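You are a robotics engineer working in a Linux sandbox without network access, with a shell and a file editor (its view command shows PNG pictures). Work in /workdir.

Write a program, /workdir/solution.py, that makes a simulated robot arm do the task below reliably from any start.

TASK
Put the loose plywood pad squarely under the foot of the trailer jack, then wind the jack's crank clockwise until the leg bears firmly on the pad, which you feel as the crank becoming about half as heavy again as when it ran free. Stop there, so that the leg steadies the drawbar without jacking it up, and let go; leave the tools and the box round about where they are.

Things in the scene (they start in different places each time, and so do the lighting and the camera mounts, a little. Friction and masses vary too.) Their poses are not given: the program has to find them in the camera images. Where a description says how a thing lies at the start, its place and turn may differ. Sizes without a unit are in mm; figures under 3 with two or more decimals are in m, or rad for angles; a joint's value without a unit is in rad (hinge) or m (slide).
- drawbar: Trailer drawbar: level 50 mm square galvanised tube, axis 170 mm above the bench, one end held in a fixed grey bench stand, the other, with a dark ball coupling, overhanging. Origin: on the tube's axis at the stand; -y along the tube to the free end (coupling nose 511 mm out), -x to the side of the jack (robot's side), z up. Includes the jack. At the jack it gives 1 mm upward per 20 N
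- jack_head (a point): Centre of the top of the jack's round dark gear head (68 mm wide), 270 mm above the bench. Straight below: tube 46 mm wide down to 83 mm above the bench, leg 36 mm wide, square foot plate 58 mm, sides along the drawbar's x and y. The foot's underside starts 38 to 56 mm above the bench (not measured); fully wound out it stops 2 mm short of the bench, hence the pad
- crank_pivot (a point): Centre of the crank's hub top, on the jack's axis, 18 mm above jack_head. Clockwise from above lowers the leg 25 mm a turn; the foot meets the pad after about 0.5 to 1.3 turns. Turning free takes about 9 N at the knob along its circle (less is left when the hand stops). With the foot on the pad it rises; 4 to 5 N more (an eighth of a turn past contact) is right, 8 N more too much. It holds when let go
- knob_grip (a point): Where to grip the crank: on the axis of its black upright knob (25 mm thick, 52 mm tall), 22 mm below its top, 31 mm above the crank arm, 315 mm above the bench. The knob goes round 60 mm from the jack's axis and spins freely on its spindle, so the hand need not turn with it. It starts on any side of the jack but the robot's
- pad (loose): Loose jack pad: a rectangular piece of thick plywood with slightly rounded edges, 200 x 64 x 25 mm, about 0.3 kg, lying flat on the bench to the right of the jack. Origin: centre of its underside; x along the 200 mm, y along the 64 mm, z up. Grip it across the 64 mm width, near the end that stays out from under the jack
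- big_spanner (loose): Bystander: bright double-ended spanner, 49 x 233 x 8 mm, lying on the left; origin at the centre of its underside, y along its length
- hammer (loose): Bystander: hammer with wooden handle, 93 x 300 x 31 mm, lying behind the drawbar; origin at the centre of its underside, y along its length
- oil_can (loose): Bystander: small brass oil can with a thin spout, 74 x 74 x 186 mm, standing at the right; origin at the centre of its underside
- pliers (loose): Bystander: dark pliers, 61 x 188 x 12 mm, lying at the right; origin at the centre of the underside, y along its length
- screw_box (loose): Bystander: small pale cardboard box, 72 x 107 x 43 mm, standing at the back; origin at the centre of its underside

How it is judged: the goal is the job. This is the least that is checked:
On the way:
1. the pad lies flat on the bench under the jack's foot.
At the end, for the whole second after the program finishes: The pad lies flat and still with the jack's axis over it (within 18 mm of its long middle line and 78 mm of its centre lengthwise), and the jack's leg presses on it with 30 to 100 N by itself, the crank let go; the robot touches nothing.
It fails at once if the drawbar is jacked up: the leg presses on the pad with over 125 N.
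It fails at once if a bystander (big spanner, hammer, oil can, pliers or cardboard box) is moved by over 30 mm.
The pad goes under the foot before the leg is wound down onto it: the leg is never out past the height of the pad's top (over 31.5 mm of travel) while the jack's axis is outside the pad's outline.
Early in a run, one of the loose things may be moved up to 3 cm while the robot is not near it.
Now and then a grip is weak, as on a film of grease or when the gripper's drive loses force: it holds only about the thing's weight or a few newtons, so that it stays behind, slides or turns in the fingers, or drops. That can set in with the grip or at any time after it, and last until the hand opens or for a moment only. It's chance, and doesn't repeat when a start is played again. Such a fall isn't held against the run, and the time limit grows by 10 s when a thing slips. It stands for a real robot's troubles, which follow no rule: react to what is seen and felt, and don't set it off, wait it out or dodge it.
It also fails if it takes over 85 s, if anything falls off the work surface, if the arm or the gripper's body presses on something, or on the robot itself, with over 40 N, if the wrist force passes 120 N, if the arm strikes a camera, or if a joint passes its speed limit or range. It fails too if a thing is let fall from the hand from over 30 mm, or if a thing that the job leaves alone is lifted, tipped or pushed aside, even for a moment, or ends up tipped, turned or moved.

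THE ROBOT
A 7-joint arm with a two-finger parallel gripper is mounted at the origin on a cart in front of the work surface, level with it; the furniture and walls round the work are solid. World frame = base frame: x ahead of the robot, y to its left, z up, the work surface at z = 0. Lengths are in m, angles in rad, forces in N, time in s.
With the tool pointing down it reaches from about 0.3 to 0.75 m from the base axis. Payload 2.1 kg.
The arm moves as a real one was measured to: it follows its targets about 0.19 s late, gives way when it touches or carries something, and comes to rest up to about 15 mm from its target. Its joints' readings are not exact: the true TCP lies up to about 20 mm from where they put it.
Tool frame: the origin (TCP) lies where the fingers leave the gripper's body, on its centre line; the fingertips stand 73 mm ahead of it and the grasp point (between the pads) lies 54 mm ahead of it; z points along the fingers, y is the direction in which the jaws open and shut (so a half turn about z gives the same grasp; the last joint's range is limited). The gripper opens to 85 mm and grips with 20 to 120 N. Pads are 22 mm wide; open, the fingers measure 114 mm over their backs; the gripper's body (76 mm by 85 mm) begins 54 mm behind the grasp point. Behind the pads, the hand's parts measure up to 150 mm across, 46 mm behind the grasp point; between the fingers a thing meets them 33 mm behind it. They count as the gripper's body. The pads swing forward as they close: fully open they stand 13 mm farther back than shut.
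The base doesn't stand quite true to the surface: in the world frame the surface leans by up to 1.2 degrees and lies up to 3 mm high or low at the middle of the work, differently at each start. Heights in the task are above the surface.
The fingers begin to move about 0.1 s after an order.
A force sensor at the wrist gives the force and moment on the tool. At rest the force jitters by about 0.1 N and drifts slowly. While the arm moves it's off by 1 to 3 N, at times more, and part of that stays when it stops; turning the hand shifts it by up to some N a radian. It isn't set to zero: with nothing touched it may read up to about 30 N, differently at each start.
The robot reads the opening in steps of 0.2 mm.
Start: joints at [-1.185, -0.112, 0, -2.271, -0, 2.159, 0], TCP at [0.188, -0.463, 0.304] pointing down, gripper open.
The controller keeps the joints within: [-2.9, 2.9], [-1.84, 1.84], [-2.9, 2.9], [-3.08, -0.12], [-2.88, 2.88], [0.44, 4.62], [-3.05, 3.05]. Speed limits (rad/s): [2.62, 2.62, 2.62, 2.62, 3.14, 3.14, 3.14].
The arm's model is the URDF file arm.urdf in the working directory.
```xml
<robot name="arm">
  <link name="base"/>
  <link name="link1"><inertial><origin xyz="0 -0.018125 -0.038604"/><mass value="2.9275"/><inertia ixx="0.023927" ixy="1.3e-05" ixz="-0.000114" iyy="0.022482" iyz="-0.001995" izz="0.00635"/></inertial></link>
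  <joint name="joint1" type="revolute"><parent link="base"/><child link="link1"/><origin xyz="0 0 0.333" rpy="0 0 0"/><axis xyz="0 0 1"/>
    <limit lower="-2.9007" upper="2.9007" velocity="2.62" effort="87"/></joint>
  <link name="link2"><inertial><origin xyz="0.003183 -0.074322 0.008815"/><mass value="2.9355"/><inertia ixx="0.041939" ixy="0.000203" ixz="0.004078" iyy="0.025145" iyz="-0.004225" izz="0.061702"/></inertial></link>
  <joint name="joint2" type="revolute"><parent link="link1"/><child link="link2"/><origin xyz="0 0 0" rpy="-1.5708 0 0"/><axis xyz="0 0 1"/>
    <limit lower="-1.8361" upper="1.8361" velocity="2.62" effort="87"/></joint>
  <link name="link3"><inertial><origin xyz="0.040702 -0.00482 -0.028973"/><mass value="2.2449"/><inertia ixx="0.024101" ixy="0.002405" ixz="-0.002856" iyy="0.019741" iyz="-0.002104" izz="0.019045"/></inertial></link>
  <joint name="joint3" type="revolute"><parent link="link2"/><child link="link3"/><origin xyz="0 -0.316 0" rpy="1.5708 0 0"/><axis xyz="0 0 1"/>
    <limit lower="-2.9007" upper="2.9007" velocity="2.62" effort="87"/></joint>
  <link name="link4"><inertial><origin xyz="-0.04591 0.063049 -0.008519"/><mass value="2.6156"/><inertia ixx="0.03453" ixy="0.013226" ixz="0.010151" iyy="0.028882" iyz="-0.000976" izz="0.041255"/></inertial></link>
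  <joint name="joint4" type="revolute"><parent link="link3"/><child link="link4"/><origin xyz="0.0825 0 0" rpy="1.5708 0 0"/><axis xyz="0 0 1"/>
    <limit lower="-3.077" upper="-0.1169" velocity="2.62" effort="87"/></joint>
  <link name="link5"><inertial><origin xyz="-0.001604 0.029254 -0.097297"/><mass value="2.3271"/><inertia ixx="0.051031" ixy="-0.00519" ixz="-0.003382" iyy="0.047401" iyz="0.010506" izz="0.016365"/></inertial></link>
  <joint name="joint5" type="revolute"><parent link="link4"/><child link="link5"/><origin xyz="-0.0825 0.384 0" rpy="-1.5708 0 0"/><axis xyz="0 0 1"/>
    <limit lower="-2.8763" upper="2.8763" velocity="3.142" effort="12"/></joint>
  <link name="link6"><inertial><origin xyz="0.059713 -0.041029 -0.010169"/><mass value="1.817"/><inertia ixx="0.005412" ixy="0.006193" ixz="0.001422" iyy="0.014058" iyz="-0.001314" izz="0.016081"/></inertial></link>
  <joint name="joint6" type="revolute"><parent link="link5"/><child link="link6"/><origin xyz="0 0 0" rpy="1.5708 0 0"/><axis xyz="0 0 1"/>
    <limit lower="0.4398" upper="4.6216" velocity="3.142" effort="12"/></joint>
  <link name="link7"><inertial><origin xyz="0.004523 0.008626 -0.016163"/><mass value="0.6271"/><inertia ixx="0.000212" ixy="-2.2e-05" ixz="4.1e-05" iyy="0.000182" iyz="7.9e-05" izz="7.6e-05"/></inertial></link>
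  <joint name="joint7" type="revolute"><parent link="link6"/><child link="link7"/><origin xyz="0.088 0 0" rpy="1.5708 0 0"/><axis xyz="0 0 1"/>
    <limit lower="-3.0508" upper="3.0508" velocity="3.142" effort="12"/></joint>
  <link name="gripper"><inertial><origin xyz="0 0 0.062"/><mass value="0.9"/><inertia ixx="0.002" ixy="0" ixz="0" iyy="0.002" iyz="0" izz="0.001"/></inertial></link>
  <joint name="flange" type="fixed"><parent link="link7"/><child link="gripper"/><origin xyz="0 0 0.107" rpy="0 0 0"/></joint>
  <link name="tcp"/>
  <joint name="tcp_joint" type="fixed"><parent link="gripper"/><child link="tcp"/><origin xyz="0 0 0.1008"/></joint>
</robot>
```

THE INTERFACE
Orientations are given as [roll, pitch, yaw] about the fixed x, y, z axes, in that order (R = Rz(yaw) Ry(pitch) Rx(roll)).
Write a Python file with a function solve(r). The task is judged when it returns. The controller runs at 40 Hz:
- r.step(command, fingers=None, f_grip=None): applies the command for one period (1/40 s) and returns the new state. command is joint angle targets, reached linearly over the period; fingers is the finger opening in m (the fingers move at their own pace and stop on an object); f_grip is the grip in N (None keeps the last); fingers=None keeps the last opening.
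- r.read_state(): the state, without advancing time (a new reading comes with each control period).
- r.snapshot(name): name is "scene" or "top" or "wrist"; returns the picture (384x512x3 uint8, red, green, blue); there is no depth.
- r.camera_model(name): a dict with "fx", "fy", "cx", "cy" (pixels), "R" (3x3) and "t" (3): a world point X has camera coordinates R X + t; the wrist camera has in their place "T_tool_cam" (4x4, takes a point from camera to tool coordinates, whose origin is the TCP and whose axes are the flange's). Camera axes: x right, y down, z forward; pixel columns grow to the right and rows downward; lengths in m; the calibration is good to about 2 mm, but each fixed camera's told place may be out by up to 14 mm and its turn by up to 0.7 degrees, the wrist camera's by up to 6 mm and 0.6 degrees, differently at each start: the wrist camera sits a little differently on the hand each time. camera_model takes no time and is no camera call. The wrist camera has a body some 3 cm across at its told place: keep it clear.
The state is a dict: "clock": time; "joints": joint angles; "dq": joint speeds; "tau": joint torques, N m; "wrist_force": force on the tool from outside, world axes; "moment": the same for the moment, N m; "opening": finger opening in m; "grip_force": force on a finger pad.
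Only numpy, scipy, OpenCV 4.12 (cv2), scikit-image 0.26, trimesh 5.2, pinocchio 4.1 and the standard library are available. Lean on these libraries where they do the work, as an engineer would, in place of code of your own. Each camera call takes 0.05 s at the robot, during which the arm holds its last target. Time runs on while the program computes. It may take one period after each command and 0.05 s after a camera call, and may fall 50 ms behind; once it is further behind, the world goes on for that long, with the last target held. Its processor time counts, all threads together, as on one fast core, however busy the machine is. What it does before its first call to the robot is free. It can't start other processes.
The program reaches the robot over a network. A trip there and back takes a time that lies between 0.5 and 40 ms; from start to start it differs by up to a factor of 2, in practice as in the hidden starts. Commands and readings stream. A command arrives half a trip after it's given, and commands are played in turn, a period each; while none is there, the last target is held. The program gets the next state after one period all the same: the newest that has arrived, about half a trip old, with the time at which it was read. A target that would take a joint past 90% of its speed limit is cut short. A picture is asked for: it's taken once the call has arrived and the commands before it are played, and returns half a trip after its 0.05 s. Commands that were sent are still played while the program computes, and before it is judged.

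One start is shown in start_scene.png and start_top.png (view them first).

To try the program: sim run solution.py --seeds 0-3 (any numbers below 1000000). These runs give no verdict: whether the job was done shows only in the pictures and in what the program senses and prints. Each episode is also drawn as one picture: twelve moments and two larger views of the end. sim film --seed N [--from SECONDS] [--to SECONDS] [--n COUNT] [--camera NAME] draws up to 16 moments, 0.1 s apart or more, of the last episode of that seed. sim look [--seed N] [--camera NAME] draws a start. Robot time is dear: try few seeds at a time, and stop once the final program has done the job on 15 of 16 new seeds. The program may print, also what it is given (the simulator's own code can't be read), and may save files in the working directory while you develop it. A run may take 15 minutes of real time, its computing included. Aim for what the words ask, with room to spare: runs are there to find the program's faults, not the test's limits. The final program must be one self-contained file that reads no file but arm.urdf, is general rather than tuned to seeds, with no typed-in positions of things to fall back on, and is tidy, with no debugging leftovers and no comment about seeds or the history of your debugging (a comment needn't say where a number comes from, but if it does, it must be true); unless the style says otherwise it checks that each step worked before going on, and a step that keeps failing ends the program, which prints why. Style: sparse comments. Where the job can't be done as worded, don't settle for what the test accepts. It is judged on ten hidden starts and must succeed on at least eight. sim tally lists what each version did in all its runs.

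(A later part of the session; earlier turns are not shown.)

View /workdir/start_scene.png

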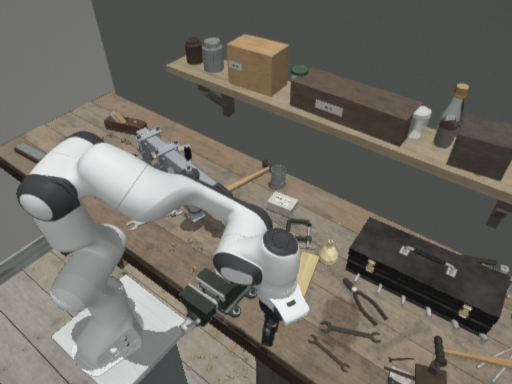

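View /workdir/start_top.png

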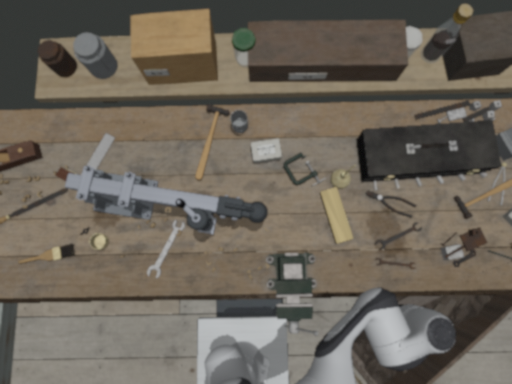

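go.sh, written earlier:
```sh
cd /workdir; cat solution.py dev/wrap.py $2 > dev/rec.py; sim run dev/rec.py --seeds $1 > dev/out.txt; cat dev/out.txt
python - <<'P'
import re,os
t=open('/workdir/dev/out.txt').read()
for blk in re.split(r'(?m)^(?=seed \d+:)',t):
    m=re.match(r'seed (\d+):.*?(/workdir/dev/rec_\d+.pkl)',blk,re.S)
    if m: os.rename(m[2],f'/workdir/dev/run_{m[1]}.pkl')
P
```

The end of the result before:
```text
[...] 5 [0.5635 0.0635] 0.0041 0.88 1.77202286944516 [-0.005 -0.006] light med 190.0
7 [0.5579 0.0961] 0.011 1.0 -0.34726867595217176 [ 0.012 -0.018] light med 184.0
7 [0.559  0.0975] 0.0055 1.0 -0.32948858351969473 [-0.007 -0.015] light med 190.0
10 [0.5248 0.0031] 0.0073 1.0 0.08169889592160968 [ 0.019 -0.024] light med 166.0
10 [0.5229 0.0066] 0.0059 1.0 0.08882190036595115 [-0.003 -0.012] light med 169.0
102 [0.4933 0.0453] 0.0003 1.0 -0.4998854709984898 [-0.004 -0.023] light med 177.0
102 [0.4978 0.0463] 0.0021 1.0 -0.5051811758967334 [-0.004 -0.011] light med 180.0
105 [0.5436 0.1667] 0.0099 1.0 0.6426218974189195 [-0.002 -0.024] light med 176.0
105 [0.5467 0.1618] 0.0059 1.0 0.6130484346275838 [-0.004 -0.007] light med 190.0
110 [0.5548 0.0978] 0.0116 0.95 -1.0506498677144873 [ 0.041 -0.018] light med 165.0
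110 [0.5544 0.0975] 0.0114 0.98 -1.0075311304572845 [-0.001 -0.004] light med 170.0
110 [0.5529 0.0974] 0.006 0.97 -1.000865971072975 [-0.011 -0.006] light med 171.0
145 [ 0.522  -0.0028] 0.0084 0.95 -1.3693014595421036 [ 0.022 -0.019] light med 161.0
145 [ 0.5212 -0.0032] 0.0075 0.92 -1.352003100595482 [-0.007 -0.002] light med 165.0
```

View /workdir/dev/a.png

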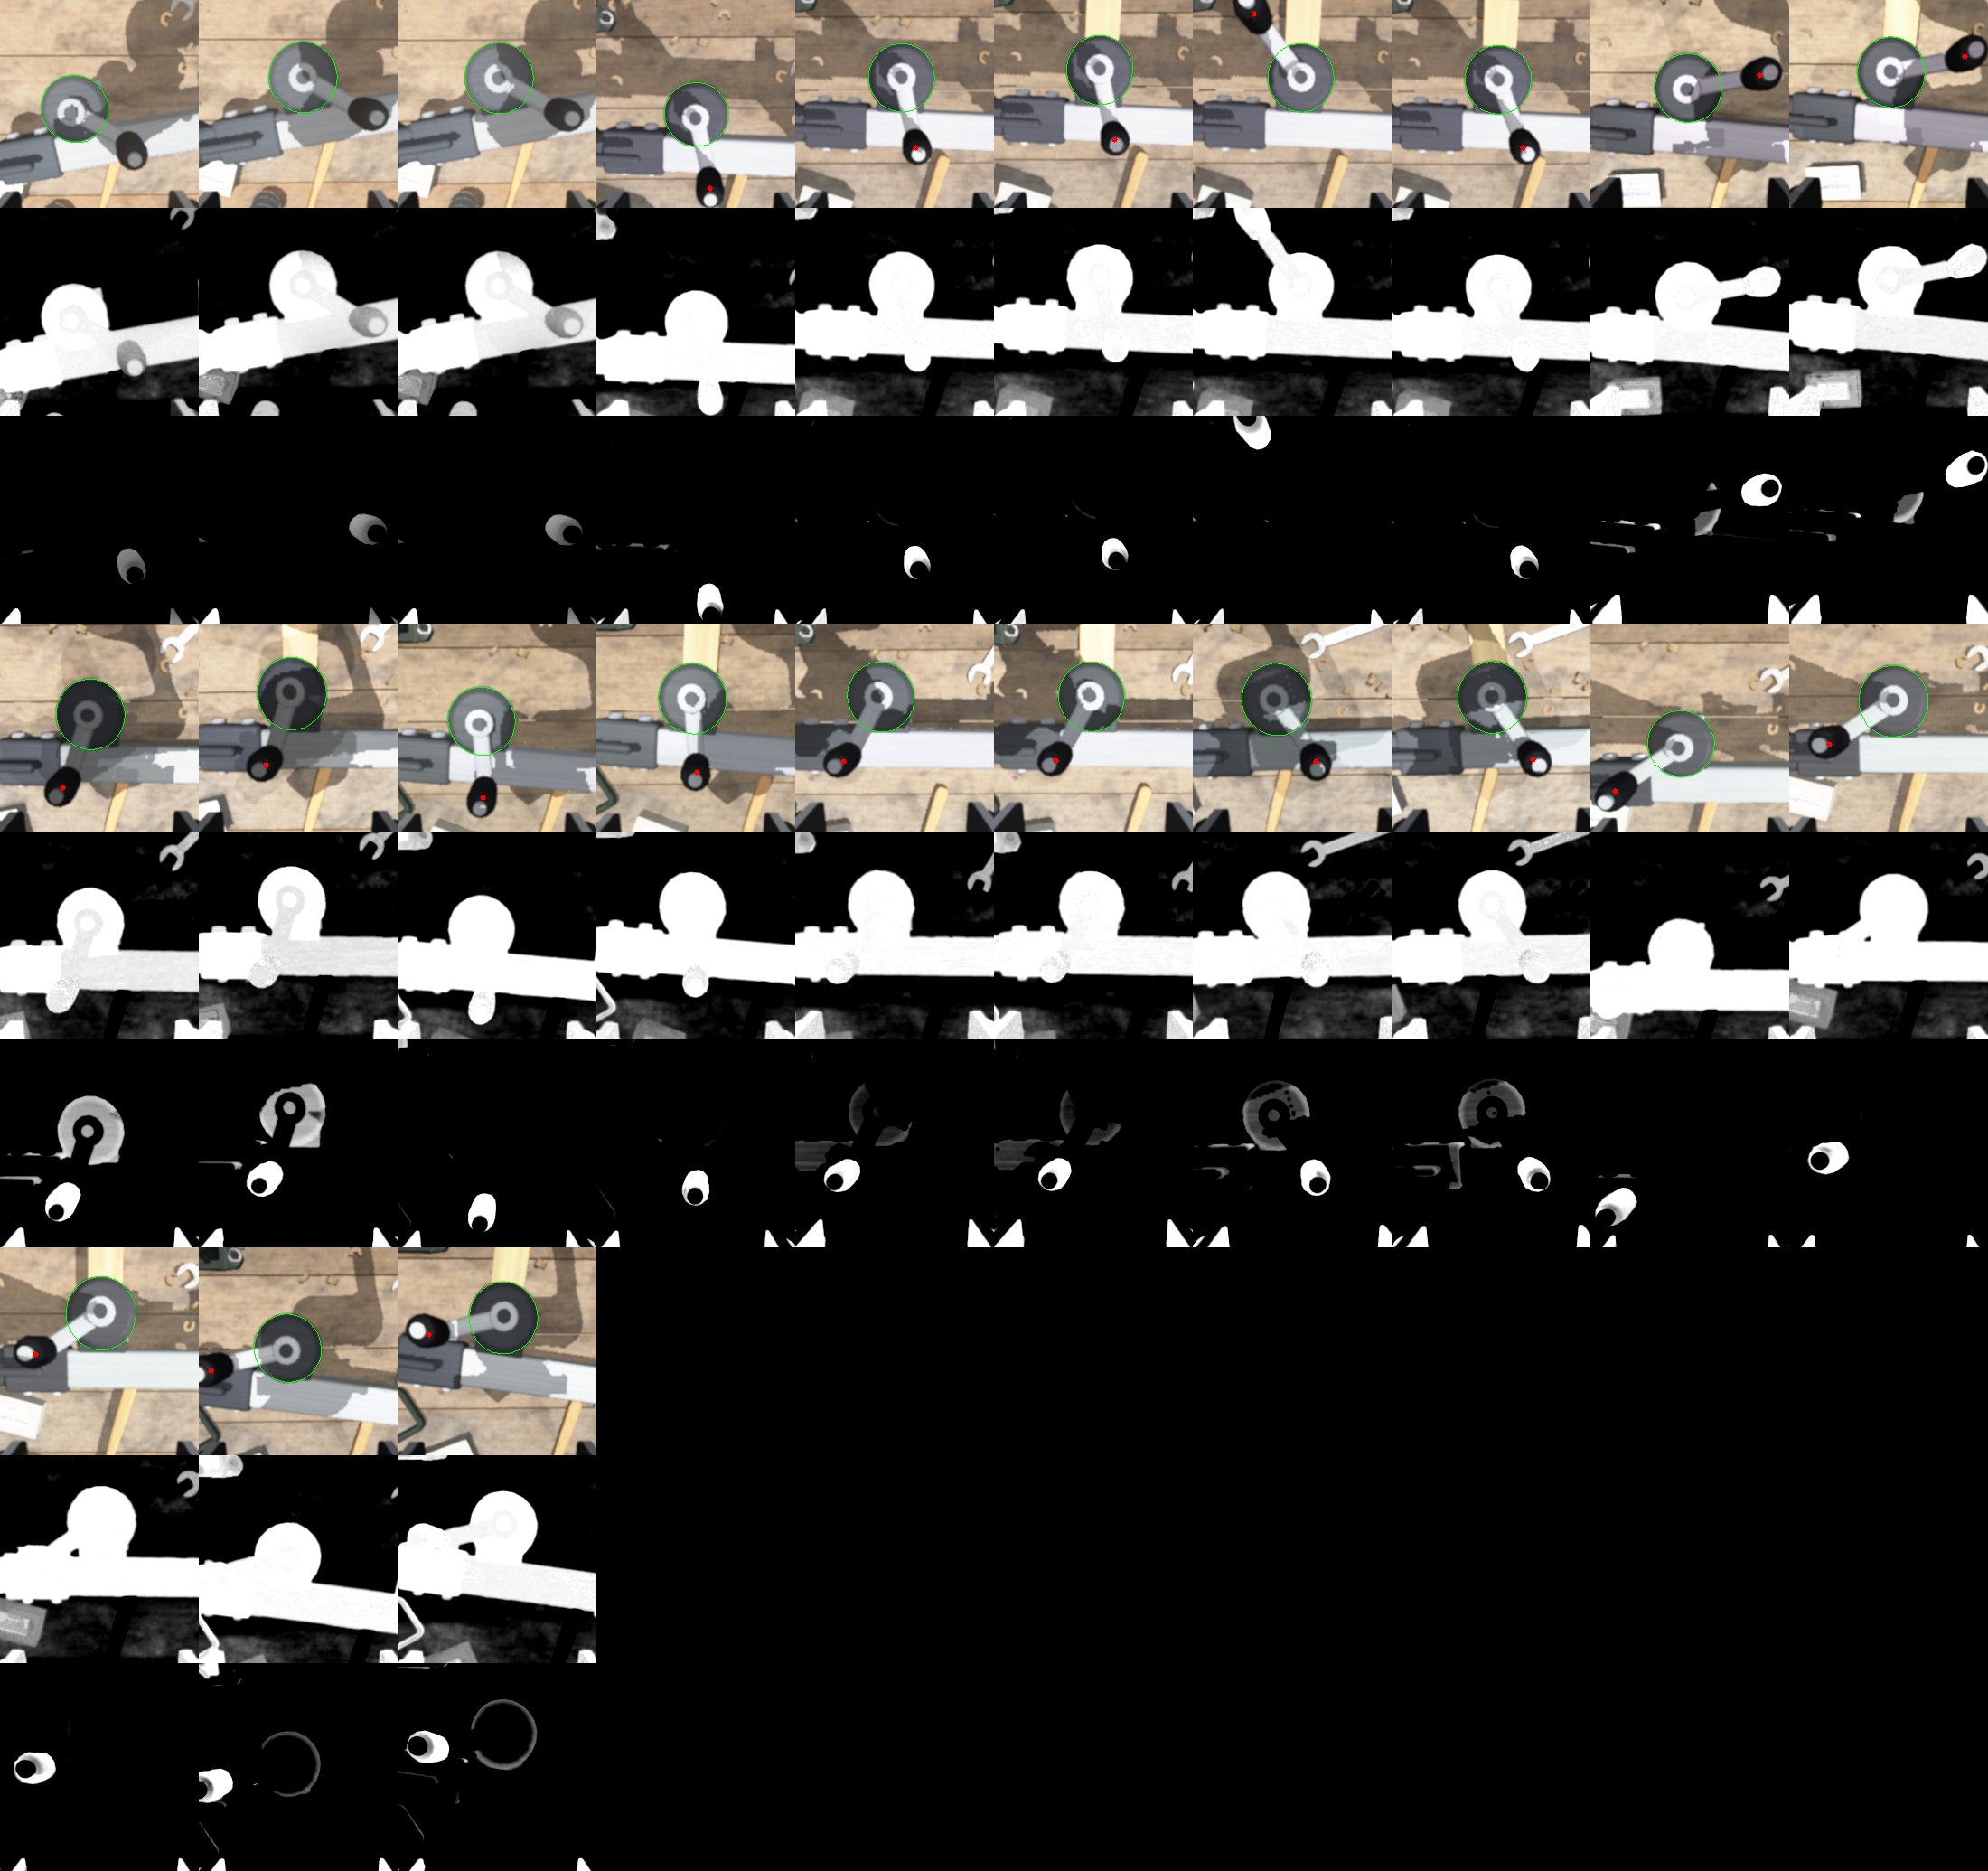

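```bash
cd /workdir && cat solution.py
```

```bash
cd /workdir && cat dev/t_head.py dev/ed.py dev/go.sh dev/wrap.py; ls dev; sim tally
```

```text
"""Put the plywood pad under the trailer jack's foot, then wind the leg down onto it.

Positions are kept in the frame that the joint readings give. A planar pose is (x, y, yaw) and a
hand pose is (x, y, z, yaw) of the TCP, with the tool pointing down and its camera towards the robot.
"""
from collections import deque

import cv2
import numpy as np
import pinocchio as pin
from scipy.interpolate import CubicSpline
from scipy.optimize import least_squares

DT = 0.025
MODEL = pin.buildModelFromUrdf("arm.urdf")
TCP = MODEL.getFrameId("tcp")

OPEN = 0.085
TIP_OPEN, TIP_ON_PAD, GRASP_POINT = 0.060, 0.067, 0.054  # ahead of the TCP
PAD_GRIP, KNOB_GRIP = 100, 60
SAFE_Z = 0.45  # the fingers pass over the knob

PAD_HALF = np.array([0.100, 0.032])
PAD_THICK = 0.025
GRIP_TO_CENTRE = 0.072
CENTRE_TO_JACK = 0.058  # the whole foot is on the pad, yet little pad sticks out behind it
CARRY_LIFT, SLIDE_LIFT = 0.022, 0.004
TIP_CLEARANCE = 0.013  # keeps the fingers above flat tools

FOOT_HALF, FOOT_Z = 0.029, 0.050
HEAD_RADIUS, HEAD_RIM_Z = 0.034, 0.260
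CRANK_RADIUS, KNOB_RADIUS, KNOB_Z = 0.060, 0.0125, 0.315
BAR_BEHIND, BAR_TOP_Z = 0.064, 0.195  # the drawbar's outline is given from the jack's axis
COUPLING_START, BALL_ALONG, BALL_RADIUS = -0.046, -0.180, 0.037
CAN_RADIUS = 0.037

FREE_SPEED, LOADED_SPEED = np.radians(40), np.radians(14)
FREE_DRAG = 9.0
RISE_AT_CONTACT, RISE_AT_STOP = 1.5, 4.5
EARLIEST_CONTACT, LATEST_STOP = 0.4 * 2 * np.pi, 1.6 * 2 * np.pi


class Failed(Exception):
    pass


def turn(points, angle):
    c, s = np.cos(angle), np.sin(angle)
    x, y = np.moveaxis(np.asarray(points, float), -1, 0)
    return np.stack([c * x - s * y, s * x + c * y], -1)


def to_world(pose, points):
    return pose[:2] + turn(points, pose[2])


def to_local(pose, points):
    return turn(points - pose[:2], -pose[2])


def ahead(pose, distance):
    return np.r_[to_world(pose, [distance, 0]), pose[2]]


def at_height(points, z):
    return np.concatenate([points, np.broadcast_to(z, points.shape[:-1])[..., None]], -1)


def hand_at(pose, z):
    return np.array([pose[0], pose[1], z, pose[2]])


def box_gap(points, centre, half):
    d = np.abs(points - centre) - half
    return np.linalg.norm(np.maximum(d, 0), axis=-1) + np.minimum(d.max(-1), 0)


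def disc_gap(points, centre, radius):
    return np.linalg.norm(points - centre, axis=-1) - radius


def ramp(x, low, high):
    return np.clip((x - low) / (high - low), 0, 1).astype(np.float32)


# Vision

LEVELS = np.arange(256, dtype=np.float32)
UNCLIP = np.minimum(LEVELS, 184) + 72 * np.arctanh(np.maximum(LEVELS - 184, 0) / 72)  # undoes the squeezed highlights


class View:
    """A picture with its camera pose and colour maps that shadows hardly change."""

    def __init__(self, image, model, camera_pose, visible=None):
        self.focal = np.array([model["fx"], model["fy"]])
        self.centre = np.array([model["cx"], model["cy"]])
        self.pose = camera_pose
        self.visible = np.ones(image.shape[:2], np.float32) if visible is None else visible
        red, green, blue = cv2.split(cv2.GaussianBlur(UNCLIP[image], (0, 0), 0.7))
        total = red + green + blue + 30
        warmth, tint = (red - blue) / total, (2 * green - red - blue) / total
        wood = warmth > 0.07
        warmth, tint = warmth - np.median(warmth[wood]), tint - np.median(tint[wood])
        self.light = green / np.median(green[wood])
        self.cool = (blue - red) / np.median((red - blue)[wood])
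        self.steel = 1 - ramp(warmth + np.clip(tint - 0.015, 0, 0.1) * (self.light > 0.8), -0.11, -0.02)
        self.yellow = ramp(tint + np.maximum(warmth, 0) / 2, 0.005, 0.035) * (1 - self.steel)
        self.yellow = np.maximum(self.yellow, ramp(green, 260, 300) * (red > blue + 15))
        self.green = (tint > 0.015) & (warmth < -0.02) & (self.light < 0.75)
        self.black = 1 - ramp(self.light, 0.15, 0.35)

    def project(self, points):
        local = (points - self.pose[:3, 3]) @ self.pose[:3, :3]
        return self.centre + self.focal * local[..., :2] / local[..., 2:]

    def unproject(self, pixels, z):
        rays = at_height((pixels - self.centre) / self.focal, 1.0) @ self.pose[:3, :3].T
        return self.pose[:2, 3] + rays[..., :2] * (z - self.pose[2, 3]) / rays[..., 2:]

    @staticmethod
    def sample(colour_map, pixels):
        return cv2.remap(colour_map, pixels.astype(np.float32), None, cv2.INTER_LINEAR)

    def search(self, layers, z, centre, reach, size, step, yaws=(0.0,)):
        """Best planar pose and score (1 is perfect) of a template lying at height z.

        Each layer is a map running from 0 to 1 and a function giving where it is high and where low.
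        """
        def grid(half):
            nx, ny = np.ceil(np.broadcast_to(half, 2) / step)
            return np.stack(np.mgrid[-nx:nx + 1, -ny:ny + 1], -1) * step

        shifts, cells = grid(reach), grid(size)
        half = (np.add(shifts.shape[:2], cells.shape[:2]) - 2.5) / 2 * step
        pixels = self.project(at_height(centre + grid(half), z))
        flats = [self.sample((colour_map - 0.5) * self.visible, pixels) for colour_map, _ in layers]
        best = None, -np.inf
        for yaw in yaws:
            scores = 0
            for flat, (_, template) in zip(flats, layers):
                high, low = template(turn(cells, -yaw))
                kernel = (high / high.sum() - low / low.sum()).astype(np.float32)
                scores = scores + cv2.matchTemplate(flat, kernel, cv2.TM_CCORR) / len(layers)
            if scores.max() > best[1]:
                best = np.r_[centre + shifts.reshape(-1, 2)[scores.argmax()], yaw], scores.max()
        return best

    def fit(self, colour_map, outline, guess, spread, reaches, contrast, usable=None):
        """Fit an outline to the edges where the map drops outwards; also tell which points fit.

        outline(parameters) gives 3D points on the edge and the outward directions there.
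        """
        usable = self.visible if usable is None else usable * self.visible
        x = guess = np.asarray(guess, float)
        for reach in reaches:
            points, outward = outline(x)
            pixels = self.project(points)
            along = self.project(points + 1e-3 * np.cross([0, 0, 1], outward)) - pixels
            normals = turn(along, np.pi / 2) / np.linalg.norm(along, axis=1, keepdims=True)
            normals *= np.sign(np.sum(normals * (self.project(points + 1e-3 * outward) - pixels), 1))[:, None]
            offsets = np.arange(-reach - 1, reach + 1.1, 0.25)
            probes = pixels[:, None] + offsets[:, None] * normals[:, None]
            profile = self.sample(colour_map, probes)
            drop, offsets = profile[:, :-8] - profile[:, 8:], offsets[4:-4]
            peak = drop.max(1, keepdims=True)
            weight = np.maximum(drop - 0.7 * peak, 0) * (np.abs(offsets - offsets[drop.argmax(1), None]) < 2)
            found = pixels + (weight @ offsets / (weight.sum(1) + 1e-9))[:, None] * normals
            keep = (peak[:, 0] > contrast) & (self.sample(usable, probes).min(1) > 0.5)

            def residuals(p):
                misses = np.sum((self.project(outline(p)[0]) - found) * normals, 1)
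                return np.r_[misses[keep], 0.5 * (p - guess) / spread]

            x = least_squares(residuals, x, loss="cauchy", f_scale=0.3 + reach / 6, x_scale=spread, max_nfev=12).x
        keep[keep] = np.abs(residuals(x)[:keep.sum()]) < max(reach / 3, 1)
        return x, keep


def segments(*lines):
    """Points along (start, end, outward, count) lines, and the outward direction at each."""
    return (np.vstack([np.linspace(a, b, n) for a, b, _, n in lines]),
            np.vstack([np.tile(out, (n, 1)) for _, _, out, n in lines]).astype(float))


def finger_mask(view, tool):
    """The part of a wrist picture that the open hand leaves free."""
    corners = np.array([[-0.008, 0.041, TIP_OPEN], [-0.008, -0.041, TIP_OPEN]])
    (left, top), (right, _) = view.project(corners @ tool[:3, :3].T + tool[:3, 3]).astype(int)
    mask = np.zeros_like(view.light)
    mask[:top - 5] = 1
    mask[:top + 68, left + 4:right - 4] = 1
    return mask


def mount_error(view):
    """How far the fingertips appear from their true place, in a view posed in the tool frame."""
    y, z = OPEN / 2, TIP_OPEN
    points, outward = segments(*[line for s in (-1, 1) for line in (
        ([-0.005, s * y, z], [0.005, s * y, z], [0, -s, 0], 10),
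        ([-0.008, s * (y + 0.001), z], [-0.008, s * (y + 0.005), z], [-1, 0, 0], 6))])

    def tips(p):
        inside = box_gap(np.abs(p - [0.006, 0]), [0, y + 0.003], [0.014, 0.003]) < 0
        around = box_gap(np.abs(p), [0, y], [0.016, 0.008]) < 0
        return inside, around & ((p[..., 0] < -0.008) | (np.abs(p[..., 1]) < y))

    (dx, dy, _), _ = view.search([(view.steel, tips)], z, np.zeros(2), 0.01, 0.055, 0.001)
    error, fits = view.fit(view.cool, lambda p: (points + p, outward), [dx, dy, 0], [0.01, 0.01, 0.003], (5, 3), 0.15)
    return error, fits.mean()


def find_drawbar(view):
    """Rough pose of the jack's axis, anywhere within the arm's reach."""
    def steel(p):
        gap = np.minimum(box_gap(p, [BAR_BEHIND, 0], [0.025, 0.16]),
                         disc_gap(p, [BAR_BEHIND, BALL_ALONG], BALL_RADIUS))
        jack = disc_gap(p, [0, 0], 0.02)
        return (gap < 0) | (jack < 0), (gap > 0) & (gap < 0.02) & (jack > 0.04) & (p[..., 1] < 0.12)

    def light(p):
        return (box_gap(p, [BAR_BEHIND, COUPLING_START + 0.06], [0.022, 0.06]) < 0,
                box_gap(p, [BAR_BEHIND, COUPLING_START - 0.06], [0.022, 0.06]) < 0)

    layers = [(view.steel, steel), (ramp(view.light, 0.6, 1.3), light)]
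    pose, _ = view.search(layers, BAR_TOP_Z, np.array([0.55, 0]), [0.2, 0.35], 0.26, 0.008, np.arange(-0.5, 0.51, 0.05))
    pose, score = view.search(layers, BAR_TOP_Z, pose[:2], 0.015, 0.26, 0.003, pose[2] + np.arange(-0.05, 0.051, 0.0125))
    return pose if score > 0.45 else None


def find_pad(view, z, centre, reach, yaws, step, stress_near_end=False):
    """Rough pose of the pad's centre; steel in front of it counts neither for nor against."""
    def face(p):
        gap = box_gap(p, 0, PAD_HALF)
        return gap < 0, (gap > 0) & (gap < 0.015)

    def rim(p):
        gap = box_gap(p, 0, PAD_HALF)
        return (gap < 0) & (gap > -0.009), (gap > 0) & (gap < 0.009)

    def near_end(p):
        return (box_gap(p, [0.02 - PAD_HALF[0], 0], [0.02, 0.026]) < 0, box_gap(p, [-0.008 - PAD_HALF[0], 0], [0.008, 0.026]) < 0)

    free = view.steel < 0.7
    yellow = np.where(free, view.yellow, 0.2)
    layers = [(yellow, face), (np.where(free, 0.5 + 2 * np.log(view.light + 0.05), 0.5), rim)]
    if stress_near_end:
        layers.append((yellow, near_end))
    pose, score = view.search(layers, z, centre, reach, 0.125, step, yaws)
    return pose if score > 0.15 else None


def fit_pad(view, grip, z, spread, reaches):
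    """Refine the planar pose of the place to grip and the height of the pad's top there; None if unsure."""
    near, far, side = GRIP_TO_CENTRE - PAD_HALF[0], GRIP_TO_CENTRE + PAD_HALF[0], PAD_HALF[1]
    points, outward = segments(
        ([near, -0.026], [near, 0.026], [-1, 0], 20), ([far, -0.026], [far, 0.026], [1, 0], 10),
        ([near + 0.008, side], [far - 0.008, side], [0, 1], 40), ([near + 0.008, -side], [far - 0.008, -side], [0, -1], 40))
    facing = np.sum((to_local(grip, view.pose[:2, 3]) - points) * outward, 1) > 0
    heights = np.where(facing, 0.002 - PAD_THICK, -0.002)
    points += outward * 0.5 * (view.pose[2, 3] - z) / view.focal[0]  # blur widens the bright pad

    def outline(p):
        return at_height(to_world(p, points), p[3] + heights + p[4] * points[:, 0]), at_height(turn(outward, p[2]), 0.0)

    p, fits = view.fit(np.minimum(view.yellow, 0.4) + 0.25 * np.log(view.light + 0.05), outline, [*grip, z, 0], [*spread, 0.015],
                       reaches, 0.07, (view.steel < 0.7).astype(np.float32))
    near_end, _, left, right = (part.sum() for part in np.split(fits, [20, 30, 70]))
    return (p[:3], p[3]) if min(near_end, left, right) >= 8 else (None, None)


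def fit_head(view, jack):
    """Centre of the gear head, and the bench's height as the head's apparent size gives it."""
    def template(p):
        gap = disc_gap(p, 0, HEAD_RADIUS)
        front = p[..., 0] < 0.012
        return (gap < 0) & front, (gap > 0) & (gap < 0.012) & front

    angles = np.radians(np.linspace(70, 290, 60))
    outward = turn([1, 0], angles + jack[2])
    pose, _ = view.search([(view.steel, template)], HEAD_RIM_Z, jack[:2], 0.055, 0.05, 0.002, [jack[2]])
    p, fits = view.fit(view.cool, lambda p: (at_height(p[:2] + HEAD_RADIUS * outward, p[2]), at_height(outward, 0.0)),
                        [*pose[:2], HEAD_RIM_Z], [0.01, 0.01, 0.01], (7, 3), 0.2)
    return p[:2], p[2] - HEAD_RIM_Z, fits.mean()


def fit_bar_yaw(view, jack, bench):
    points, outward = segments(([BAR_BEHIND + 0.025, -0.035], [BAR_BEHIND + 0.025, 0.17], [1, 0], 50))

    def outline(p):
        return (at_height(to_world(np.r_[jack[:2], p[0]], points + [p[1], 0]), bench + BAR_TOP_Z),
                at_height(turn(outward, p[0]), 0.0))

    p, fits = view.fit(view.cool, outline, [jack[2], 0], [0.02, 0.005], (7, 3), 0.2)
    return p[0] if fits.mean() > 0.3 else jack[2]


def find_knob(view, axis, bench):
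    """Direction of the knob from the jack's axis."""
    angles = np.radians(np.arange(360))
    body = np.array([[0.008 * np.cos(a), 0.008 * np.sin(a), z] for a in np.arange(8) * np.pi / 4
                     for z in (-0.02, -0.01, 0, 0.01)])
    centres = at_height(axis + turn([CRANK_RADIUS, 0], angles), bench + KNOB_Z)
    scores = view.sample(view.black * view.visible, view.project(centres[:, None] + body)).mean(1)
    if scores.max() < 0.4:
        return None
    near = np.cos(angles - angles[scores.argmax()]) > 0.9
    return np.angle(np.sum(np.maximum(scores - scores.max() / 2, 0) * near * np.exp(1j * angles)))


def fit_foot(view, jack, bench):
    """Planar pose of the foot plate, seen from the front."""
    h = FOOT_HALF
    points, outward = segments(([-h, -0.024], [-h, 0.024], [-1, 0], 20),
                               ([0.005 - h, h], [0.015, h], [0, 1], 14), ([0.005 - h, -h], [0.015, -h], [0, -1], 14))
    heights = np.where(outward[:, 0] < 0, -0.003, 0.003)

    def template(p):
        gap = box_gap(p, 0, h)
        front = p[..., 0] < 0.01
        return (gap < 0) & front, (gap > 0) & (gap < 0.01) & front

    def outline(p):
        return at_height(to_world(p, points), p[3] + heights), at_height(turn(outward, p[2]), 0.0)

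    pose, _ = view.search([(view.steel, template)], bench + FOOT_Z, jack[:2], 0.035, 0.045, 0.0015, [jack[2]])
    p, fits = view.fit(view.cool, outline, [*pose, bench + FOOT_Z], [0.01, 0.01, 0.003, 0.003], (4, 2), 0.12)
    return p[:3], fits.mean()


def find_fixtures(view, jack):
    """Discs (x, y, radius) along the outlines of the dark green vice and clamp."""
    green = cv2.morphologyEx(view.green.astype(np.uint8), cv2.MORPH_OPEN, np.ones((2, 2)))
< truncated lines 334-516 >
...p.linalg.norm(self.force(2) - rest) > limit

    def touch_down(self, depth, press, speed):
        """Sink until the bench pushes back; False if it is not met within depth."""
        rest = self.force()[2]
        for _ in range(int(depth / speed / DT)):
            self.step(self.target - [0, 0, speed * DT, 0])
            if self.force(2)[2] - rest > press:
                self.move(np.r_[self.target[:2], self.pose()[2], self.target[3]])
                return True
        return False

    def set_fingers(self, opening, grip=None):
        self.fingers, self.grip = opening, grip
        seen = deque(maxlen=5)
        for i in range(60):
            self.step()
            seen.append(self.state["opening"])
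            if i > 11 and np.ptp(seen) < 0.0005:
                break
        return seen[-1]

    def grip_failing(self, width):
        return abs(self.state["opening"] - width) > 0.0025 or self.state["grip_force"] < 10

    def top_view(self):
        model = self.robot.camera_model("top")
        pose = pin.SE3(model["R"], model["t"]).inverse().homogeneous
        return View(self.robot.snapshot("top"), model, pose)

    def wrist_view(self):
        """A wrist picture; the first one that shows the fingertips well also corrects the camera's mount."""
        image, model = self.robot.snapshot("wrist"), self.robot.camera_model("wrist")
        if not self.mount_checked:
            error, share = mount_error(View(image, model, self.mount))
            if share > 0.85 and np.abs(error).max() < 0.011:
                self.mount[:3, 3] -= error
                self.mount_checked = True
        tool = self.tool()
        view = View(image, model, tool @ self.mount)
        view.visible = finger_mask(view, tool)
        return view


# The job

class Job:
    def __init__(self, robot):
        self.arm = Arm(robot)
        self.aside = np.r_[self.arm.target[:2], SAFE_Z, 0]
        self.jack = self.knob_angle = self.pad_turn = self.fixtures = self.top_offset = None
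        self.bench = 0.0
        self.turned, self.loaded_at = 0.0, -np.inf
        self.free_drag, self.free_samples = FREE_DRAG, []

    def report(self, text):
        print(f"{self.arm.state['clock']:5.1f} s  {text}")

    def run(self):
        self.survey()
        self.place_pad()
        self.wind_down()

    def over_jack(self):
        """The hand pose that puts the wrist camera on the jack's axis."""
        return np.r_[self.jack[:2] - [self.arm.mount[0, 3], 0], SAFE_Z, 0]

    def before_foot(self):
        return hand_at(ahead(self.jack, -CENTRE_TO_JACK - GRIP_TO_CENTRE), 0.30)

    def above(self, grip, z):
        """A hand pose over the place to grip, drawn back as far as the wrist needs to pass the drawbar."""
        gap = wrist_gap(grip, np.vstack([drawbar_discs(self.jack), knob_disc(self.jack, self.knob_angle)]))[0]
        return hand_at(ahead(grip, -np.clip(0.04 - gap, 0, 0.035)), z)

    def pad_goal(self):
        return ahead(self.jack + [0, 0, self.pad_turn], -CENTRE_TO_JACK - GRIP_TO_CENTRE)

    def survey(self):
        arm = self.arm
        view = arm.top_view()
        self.jack = rough = find_drawbar(view)
        if rough is None:
            raise Failed("the drawbar is not seen from above")
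        arm.move(hand_at(ahead(rough, -0.13), SAFE_Z), self.over_jack(), speed=0.22)
        self.look_at_crank()
        arm.move(hand_at(ahead(self.jack, -0.14), SAFE_Z - 0.02), self.before_foot(), speed=0.16)
        foot_view = self.look_at_foot()
        self.pad_turn = room_for_pad(foot_view, self.jack)
        self.top_offset = np.r_[self.jack[:2] - rough[:2], 0]
        self.fixtures = find_fixtures(view, rough) + self.top_offset
        self.report(f"jack found at {self.jack.round(3)}")

    def look_at_crank(self):
        """Find the jack's axis and the knob from above; give the height at which to grip the knob."""
        for _ in range(3):
            self.arm.settle()
            view = self.arm.wrist_view()
            axis, bench, share = fit_head(view, self.jack)
            angle = find_knob(view, axis, bench)
            if np.linalg.norm(axis - self.jack[:2]) < 0.07:
                self.jack = np.r_[axis, self.jack[2]]
            if share > 0.5 and angle is not None and np.linalg.norm(axis - view.pose[:2, 3]) < 0.035:
                self.jack[2], self.knob_angle = fit_bar_yaw(view, self.jack, bench), angle
                return KNOB_Z + np.clip(bench, self.bench - 0.01, self.bench + 0.01)
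            self.arm.move(self.over_jack())
        raise Failed("the jack's head and knob are not made out")

    def look_at_foot(self):
        for _ in range(3):
            self.arm.settle()
            view = self.arm.wrist_view()
            foot, share = fit_foot(view, self.jack, self.bench)
            if share > 0.55:
                self.jack = foot
                return view
            self.arm.move(self.arm.target + [0, 0, 0.03, 0])
        raise Failed("the jack's foot is not made out")

    def spot_pad(self):
        """Roughly find the place to grip, anywhere within the arm's reach, in the top camera."""
        pad = find_pad(self.arm.top_view(), PAD_THICK, np.array([0.5, -0.1]), [0.25, 0.5], np.arange(-1.5, 1.55, 0.1), 0.006)
        if pad is None:
            raise Failed("the pad is not seen from above")
        return ahead(pad + self.top_offset, -GRIP_TO_CENTRE)

    def look_at_pad(self, grip):
        """Find the place to grip near where it is expected, or None; near the jack, find the foot too."""
        if np.linalg.norm(grip[:2] - self.pad_goal()[:2]) < 0.03:
            self.arm.move(self.before_foot())
            view = self.look_at_foot()
        else:
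            self.arm.move(self.above(grip, 0.33))
            self.arm.settle()
            view = self.arm.wrist_view()
        z = self.bench + PAD_THICK
        pad = find_pad(view, z, ahead(grip, GRIP_TO_CENTRE)[:2], 0.07, grip[2] + np.arange(-0.48, 0.49, 0.04), 0.003, True)
        if pad is None:
            return None
        return fit_pad(view, ahead(pad, -GRIP_TO_CENTRE), z, [0.01, 0.01, 0.05, 0.01], (6, 3))[0]

    def pad_is_placed(self, grip, slack):
        along, across = to_local(ahead(grip, GRIP_TO_CENTRE), self.jack[:2])
        if abs(across) < PAD_HALF[1]:
            self.report(f"the jack's axis is {along * 1e3:.0f} mm along the pad and {across * 1e3:.1f} mm across it, "
                        f"{np.degrees(grip[2] - self.jack[2]):.1f} degrees off square")
        return abs(along - CENTRE_TO_JACK) < 0.01 and abs(across) < slack and abs(grip[2] - self.pad_goal()[2]) < 0.05

    def place_pad(self):
        arm, expected = self.arm, self.spot_pad()
        for attempt in range(7):
            grip = self.look_at_pad(expected)
            if grip is None:
                self.report("the pad is not where expected")
                arm.move(np.r_[arm.target[:2], SAFE_Z, arm.target[3]])
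                arm.move(self.aside)
                expected = self.spot_pad()
                arm.move(self.above(expected, SAFE_Z))
            elif self.pad_is_placed(grip, 0.003 if attempt < 2 else 0.005):
                return
            else:
                expected = self.move_pad(grip)
                self.let_go()
                arm.move(self.above(arm.target[[0, 1, 3]], max(arm.target[2], self.bench + 0.12)))
        raise Failed("the pad could not be put under the foot")

    def move_pad(self, seen):
        """Grip the pad and take it to the jack, as far as that goes well; give where it is left."""
        arm, top = self.arm, self.bench + PAD_THICK
        inset = grip_inset(seen, self.fixtures)
        if not arm.move(self.above(ahead(seen, inset), top + TIP_OPEN + 0.04), speed=0.18, stop=arm.bump_guard(12)):
            self.report("the hand met something on its way down")
            return seen
        arm.settle()
        grip, top = fit_pad(arm.wrist_view(), seen, top, [0.01, 0.01, 0.01, 0.008], (18, 8, 4))
        if grip is None:
            self.report("the pad is not made out from close by")
            return seen
        self.bench = top - PAD_THICK
        start = ahead(grip, inset)
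        if not arm.move(hand_at(start, self.bench + TIP_ON_PAD + TIP_CLEARANCE), speed=0.06, stop=arm.bump_guard(8)):
            self.report("the fingers met something at the pad")
            return seen
        arm.settle(0.0015)
        width = arm.set_fingers(0.045, PAD_GRIP)
        if abs(width - 2 * PAD_HALF[1]) > 0.004:
            self.report(f"the fingers closed to {width * 1e3:.0f} mm, not on the pad")
            return seen

        view = arm.top_view()
        if to_local(self.jack, start[:2])[1] < -0.2:  # the arm hides nothing in front of the jack
            self.pad_turn = max(self.pad_turn, room_for_pad(view, self.jack - self.top_offset))
        can = find_can(view, ahead(grip, GRIP_TO_CENTRE) - self.top_offset) + self.top_offset
        goal = self.pad_goal()
        goal[:2] = to_world(goal, 0.7 * to_local(seen, grip[:2]))  # from on high the foot is misjudged as the pad was
        fixtures = self.fixtures[disc_gap(self.fixtures[:, :2], (grip + goal)[:2] / 2, 0.35) < 0]
        route = plan_route(start, goal, [fixtures, can], drawbar_discs(self.jack), inset)
        if not self.carry(route, inset, width):
            self.report("the pad slipped or caught on something")
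            arm.hold(0.3)
        if arm.state["opening"] > 0.055 and not arm.touch_down(0.04, 5, 0.012):
            raise Failed("the bench is not felt under the pad")
        return ahead(arm.pose()[[0, 1, 3]], -inset)

    def carry(self, route, inset, width):
        """Carry the pad low, feel for the bench beside the jack, and skim in under the foot."""
        arm = self.arm
        bumped = arm.bump_guard(14)

        def trouble():
            return arm.grip_failing(width) or bumped()

        def follow(poses, lift, speed):
            z = arm.target[2] + lift
            return (arm.move(arm.target + [0, 0, lift, 0], stop=trouble)
                    and arm.move(*[hand_at(p, z) for p in poses], speed=speed, stop=trouble))

        clear = pad_gap(route, np.array([[*self.jack[:2], FOOT_HALF * np.sqrt(2)]]), inset) > 0.015
        split = max(clear.argmin(), 1)
        if split > 1:
            if not follow(route[1:split], CARRY_LIFT, 0.11):
                return False
            arm.settle()
            if trouble() or not arm.touch_down(0.045, 6, 0.018):
                return False
        if not follow(route[split:], SLIDE_LIFT, 0.06):
            return False
        arm.settle(0.001)
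        return not trouble()

    def let_go(self):
        if self.arm.set_fingers(OPEN) < OPEN - 0.008:
            raise Failed("the fingers do not open")

    def wind_down(self):
        arm = self.arm
        for _ in range(5):
            arm.move(np.r_[arm.target[:2], SAFE_Z, arm.target[3]])
            arm.move(self.over_jack())
            z = self.look_at_crank() + GRASP_POINT + 0.005
            knob = np.r_[knob_disc(self.jack, self.knob_angle)[:2], 0]
            arm.move(hand_at(knob, z + 0.06))
            if not arm.move(hand_at(knob, z), speed=0.08, stop=arm.bump_guard(10)):
                self.report("the hand met something at the knob")
                continue
            arm.settle(0.0015)
            arm.hold(0.35)
            rest = arm.force()
            width = arm.set_fingers(0, KNOB_GRIP)
            done = abs(width - 2 * KNOB_RADIUS) < 0.004 and self.crank(rest, width)
            self.let_go()
            arm.give_way()
            if done:
                arm.move(arm.target + [0, 0, 0.07, 0])
                arm.settle()
                return
            self.report(f"no hold on the knob after {self.turned / (2 * np.pi):.2f} turns")
        raise Failed("the knob could not be held")

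    def crank(self, rest, width):
        """Turn the held knob clockwise until it is heavy enough; False if the grip fails.

        The hand yields along the crank's arm and its axis, so that the force left is the crank's drag.
        """
        arm = self.arm
        centre, z = self.jack[:2].copy(), arm.target[2]
        aim = angle = self.knob_angle
        speed = push = 0.0
        drags = deque([0.0] * 10, maxlen=10)
        for i in range(round(35 / DT)):
            loaded = self.turned < self.loaded_at + 0.5
            wanted = LOADED_SPEED if loaded or i * DT < 0.8 else FREE_SPEED
            speed += np.clip(wanted - speed, -2 * FREE_SPEED * DT, 1.5 * FREE_SPEED * DT)
            aim = max(aim - speed * DT, angle - 0.15 * speed - 0.05)
            arm.push = turn([0, -push], aim)
            arm.step(np.r_[centre + turn([CRANK_RADIUS, 0], aim), z, 0])

            x, y = turn(arm.pose()[:2] - centre, -angle)
            advance = -np.arctan2(y, x)
            angle, self.turned = angle - advance, self.turned + advance
            force = arm.force(1) - rest
            radial, drag = turn(force[:2], -angle)
            drags.append(drag)
            push += 3 * DT * (max(drag, FREE_DRAG - 1) - push)
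            centre += turn([0.001 * DT * radial, 0], angle)
            z += 0.0007 * DT * force[2]

            level, under_way = np.mean(drags), i * DT > 1.2
            if arm.grip_failing(width) or under_way and level < FREE_DRAG / 2:
                self.free_samples = [s for s in self.free_samples if s[0] < self.turned - 0.25]
                arm.give_way()
                return False
            rise = level - self.free_drag
            if rise > RISE_AT_CONTACT and self.turned > EARLIEST_CONTACT:
                self.loaded_at = self.turned
            elif under_way and not loaded:
                self.note_free_drag(drag)
            if loaded and rise > RISE_AT_STOP:
                arm.give_way()
                arm.push = turn([0, -0.4 * level], angle)  # easing back would unload the leg
                self.report(f"stopped after {self.turned / (2 * np.pi):.2f} turns: the crank's drag rose "
                            f"from {self.free_drag:.1f} N to {np.mean(list(drags)[-4:]):.1f} N")
                return True
            if level > 2 * FREE_DRAG or self.turned > LATEST_STOP:
                break
        arm.give_way()
        self.let_go()
        raise Failed(f"the crank does not behave: its drag is {level:.1f} N after {self.turned / (2 * np.pi):.2f} turns")

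    def note_free_drag(self, drag):
        """Keep the free drag up to date from a stretch that ended before any contact not yet noticed."""
        self.free_samples.append((self.turned, drag))
        earlier = [d for turned, d in self.free_samples if turned < self.turned - 0.4]
        if len(earlier) > 20:
            self.free_drag = np.median(earlier[-80:])


def solve(r):
    cv2.setNumThreads(1)
    job = Job(r)
    try:
        job.run()
        job.report("done")
    except Failed as reason:
        job.report(f"giving up: {reason}")
```

```text
import sys;sys.path[:0]=[".","dev"]
from views import *
rows=[]
for n in sys.argv[1:]:
    d=load(n)
    for p in [p for p in d["pics"][:-3] if p["name"]=="wrist" and fk(p["q"])[2,3]>.43]:
        v,T=wview(d,p);a,b,s=fit_head(v,p["jack"]);k=find_knob(v,a,b);print(n,a.round(4),round(b,4),round(s,2),k,(a-v.pose[:2,3]).round(3),"light med",np.round(1/np.median(v.light/cv2.GaussianBlur(UNCLIP[p["im"]],(0,0),.7)[...,1]),0))
        im=p["im"][...,::-1].copy();cv2.polylines(im,[v.project(at_height(a+turn([.034,0],np.arange(0,6.3,.2)),.26+b)).round().astype("i4")],True,(0,255,0))
        if k is not None: cv2.circle(im,v.project(np.r_[a+turn([.06,0],k),.315+b]).round().astype("i4"),3,(0,0,255),-1)
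        g=lambda x:cv2.cvtColor((np.clip(x,0,1)*255).astype("u1"),8)
        rows.append(np.vstack([x[30:260,135:355] for x in(im,g(v.steel),g(v.black))]))
while len(rows)%10: rows.append(rows[0]*0)
cv2.imwrite("dev/a.png",np.vstack([np.hstack(rows[i:i+10]) for i in range(0,min(len(rows),30),10)]))
def edit(*pairs,fn="/workdir/solution.py"):
    s=open(fn).read()
    for a,b in zip(pairs[::2],pairs[1::2]):
        assert s.count(a)==1,(s.count(a),a)
        s=s.replace(a,b)
    open(fn,"w").write(s)
def between(a,b,new,fn="/workdir/solution.py"):
    s=open(fn).read();assert s.count(a)==1,a;i=s.index(a);j=s.index(b,i+1)
    open(fn,"w").write(s[:i]+new+s[j:])
cd /workdir; cat solution.py dev/wrap.py $2 > dev/rec.py; sim run dev/rec.py --seeds $1 > dev/out.txt; cat dev/out.txt
python - <<'P'
import re,os
t=open('/workdir/dev/out.txt').read()
for blk in re.split(r'(?m)^(?=seed \d+:)',t):
    m=re.match(r'seed (\d+):.*?(/workdir/dev/rec_\d+.pkl)',blk,re.S)
    if m: os.rename(m[2],f'/workdir/dev/run_{m[1]}.pkl')
P

import pickle as _p, time as _t, traceback as _tb
class _Rec:
    def __init__(s,r): s.r=r;s.log=[];s.pics=[];s.st=None;s.hook=None;s.drags=[];s.on=False
    def read_state(s): s.st=s.r.read_state();return s.st
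    def camera_model(s,n): return s.r.camera_model(n)
    def step(s,c,f=None,g=None):
        if s.hook: f,g=s.hook(f,g)
        s.st=s.r.step(c,f,g);a=s.job.arm;s.log.append((np.array(c),s.st,a.target.copy(),f,s.job.turned));s.note();return s.st
    def note(s):
        if s.on:
            a=s.job.arm;T=a.tool(s.st["joints"]);p=T[:2,3]+.054*T[:2,2]-s.job.jack[:2];s.drags.append((s.job.turned,turn((s.st["wrist_force"]-s.rest)[:2],-np.arctan2(p[1],p[0]))[1]))
    def snapshot(s,n):
        im=s.r.snapshot(n);s.pics.append(dict(name=n,im=im,q=s.st["joints"],t=s.st["clock"],mount=s.job.arm.mount.copy(),jack=getattr(s.job,"jack",None)));return im
def solve(r):
    cv2.setNumThreads(1)
    R=_Rec(r);job=R.job=Job(R)
    crank=job.crank
    def crank2(*a):
        R.snapshot("scene");R.rest=a[0];R.on=True;ok=crank(*a);R.on=False;return ok
    job.crank=crank2
    if "_inject" in globals(): _inject(R,job)
    try:
        job.run();job.report("done")
    except Failed as e: job.report(f"giving up: {e}")
    except Exception: print(_tb.format_exc())
    R.snapshot("scene");R.snapshot("wrist");R.snapshot("top")
    fn=f"/workdir/dev/rec_{_t.time_ns()}.pkl"
    _p.dump(dict(log=R.log,pics=R.pics,ms={c:r.camera_model(c) for c in("top","scene","wrist")},drags=R.drags,jack=job.jack,rest=getattr(R,"rest",None)),open(fn,"wb"));print(fn)
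a.png
an1.py
an2.py
an3.py
an4.py
an5.py
b.png
c.png
e1.py
e10.py
e11.py
e12.py
e13.py
e2.py
e3.py
e4.py
e5.py
e6.py
e7.py
e8.py
e9.py
ed.py
ex1.pkl
ex1.py
exp.npy
exp.py
geo.py
go.sh
ident.py
ident2.py
inj_exp.py
inj_slip.py
lift.py
mont.py
out.txt
plant.py
plot.py
probe0.py
rec.py
run_1.pkl
run_10.pkl
run_102.pkl
run_105.pkl
run_11.pkl
run_110.pkl
run_145.pkl
run_3.pkl
run_5.pkl
run_7.pkl
show.py
start_00.pkl
start_01.pkl
start_02.pkl
start_03.pkl
start_04.pkl
start_05.pkl
start_06.pkl
start_07.pkl
start_08.pkl
start_09.pkl
start_10.pkl
start_11.pkl
t2.py
t3.py
t4.py
t5.py
t6.py
t_head.py
t_pad.py
t_top.py
t_w.py
top.txt
top2.txt
tops
views.py
wrap.py
z.png
zoom.py
version 1, dev/probe0.py: 2 runs, on seeds 0-1; peak wrist force 0 N, highest fall 0 mm, largest shift of a thing to be left alone 0 mm
version 2, dev/probe0.py: 12 runs, on seeds 0-11; peak wrist force 0 N, highest fall 0 mm, largest shift of a thing to be left alone 0 mm
version 3, dev/ex1.py: 1 runs, on seeds 10; peak wrist force 5 N, highest fall 0 mm, largest shift of a thing to be left alone 0 mm
version 4, dev/rec.py: 1 runs, on seeds 3; peak wrist force 20 N, highest fall 0 mm, largest shift of a thing to be left alone 0 mm
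version 5, dev/rec.py: 3 runs, on seeds 7,10,102; peak wrist force 19 N, highest fall 0 mm, largest shift of a thing to be left alone 1 mm
version 6, dev/rec.py: 1 runs, on seeds 5; peak wrist force 20 N, highest fall 0 mm, largest shift of a thing to be left alone 0 mm
version 7, dev/rec.py: 1 runs, on seeds 5; peak wrist force 17 N, highest fall 0 mm, largest shift of a thing to be left alone 0 mm
version 8, dev/rec.py: 3 runs, on seeds 105,110,145; peak wrist force 21 N, highest fall 0 mm, largest shift of a thing to be left alone 0 mm
version 9, dev/rec.py: 2 runs, on seeds 1,11; peak wrist force 21 N, highest fall 11 mm, largest shift of a thing to be left alone 0 mm
The program as it stands hasn't run.
```

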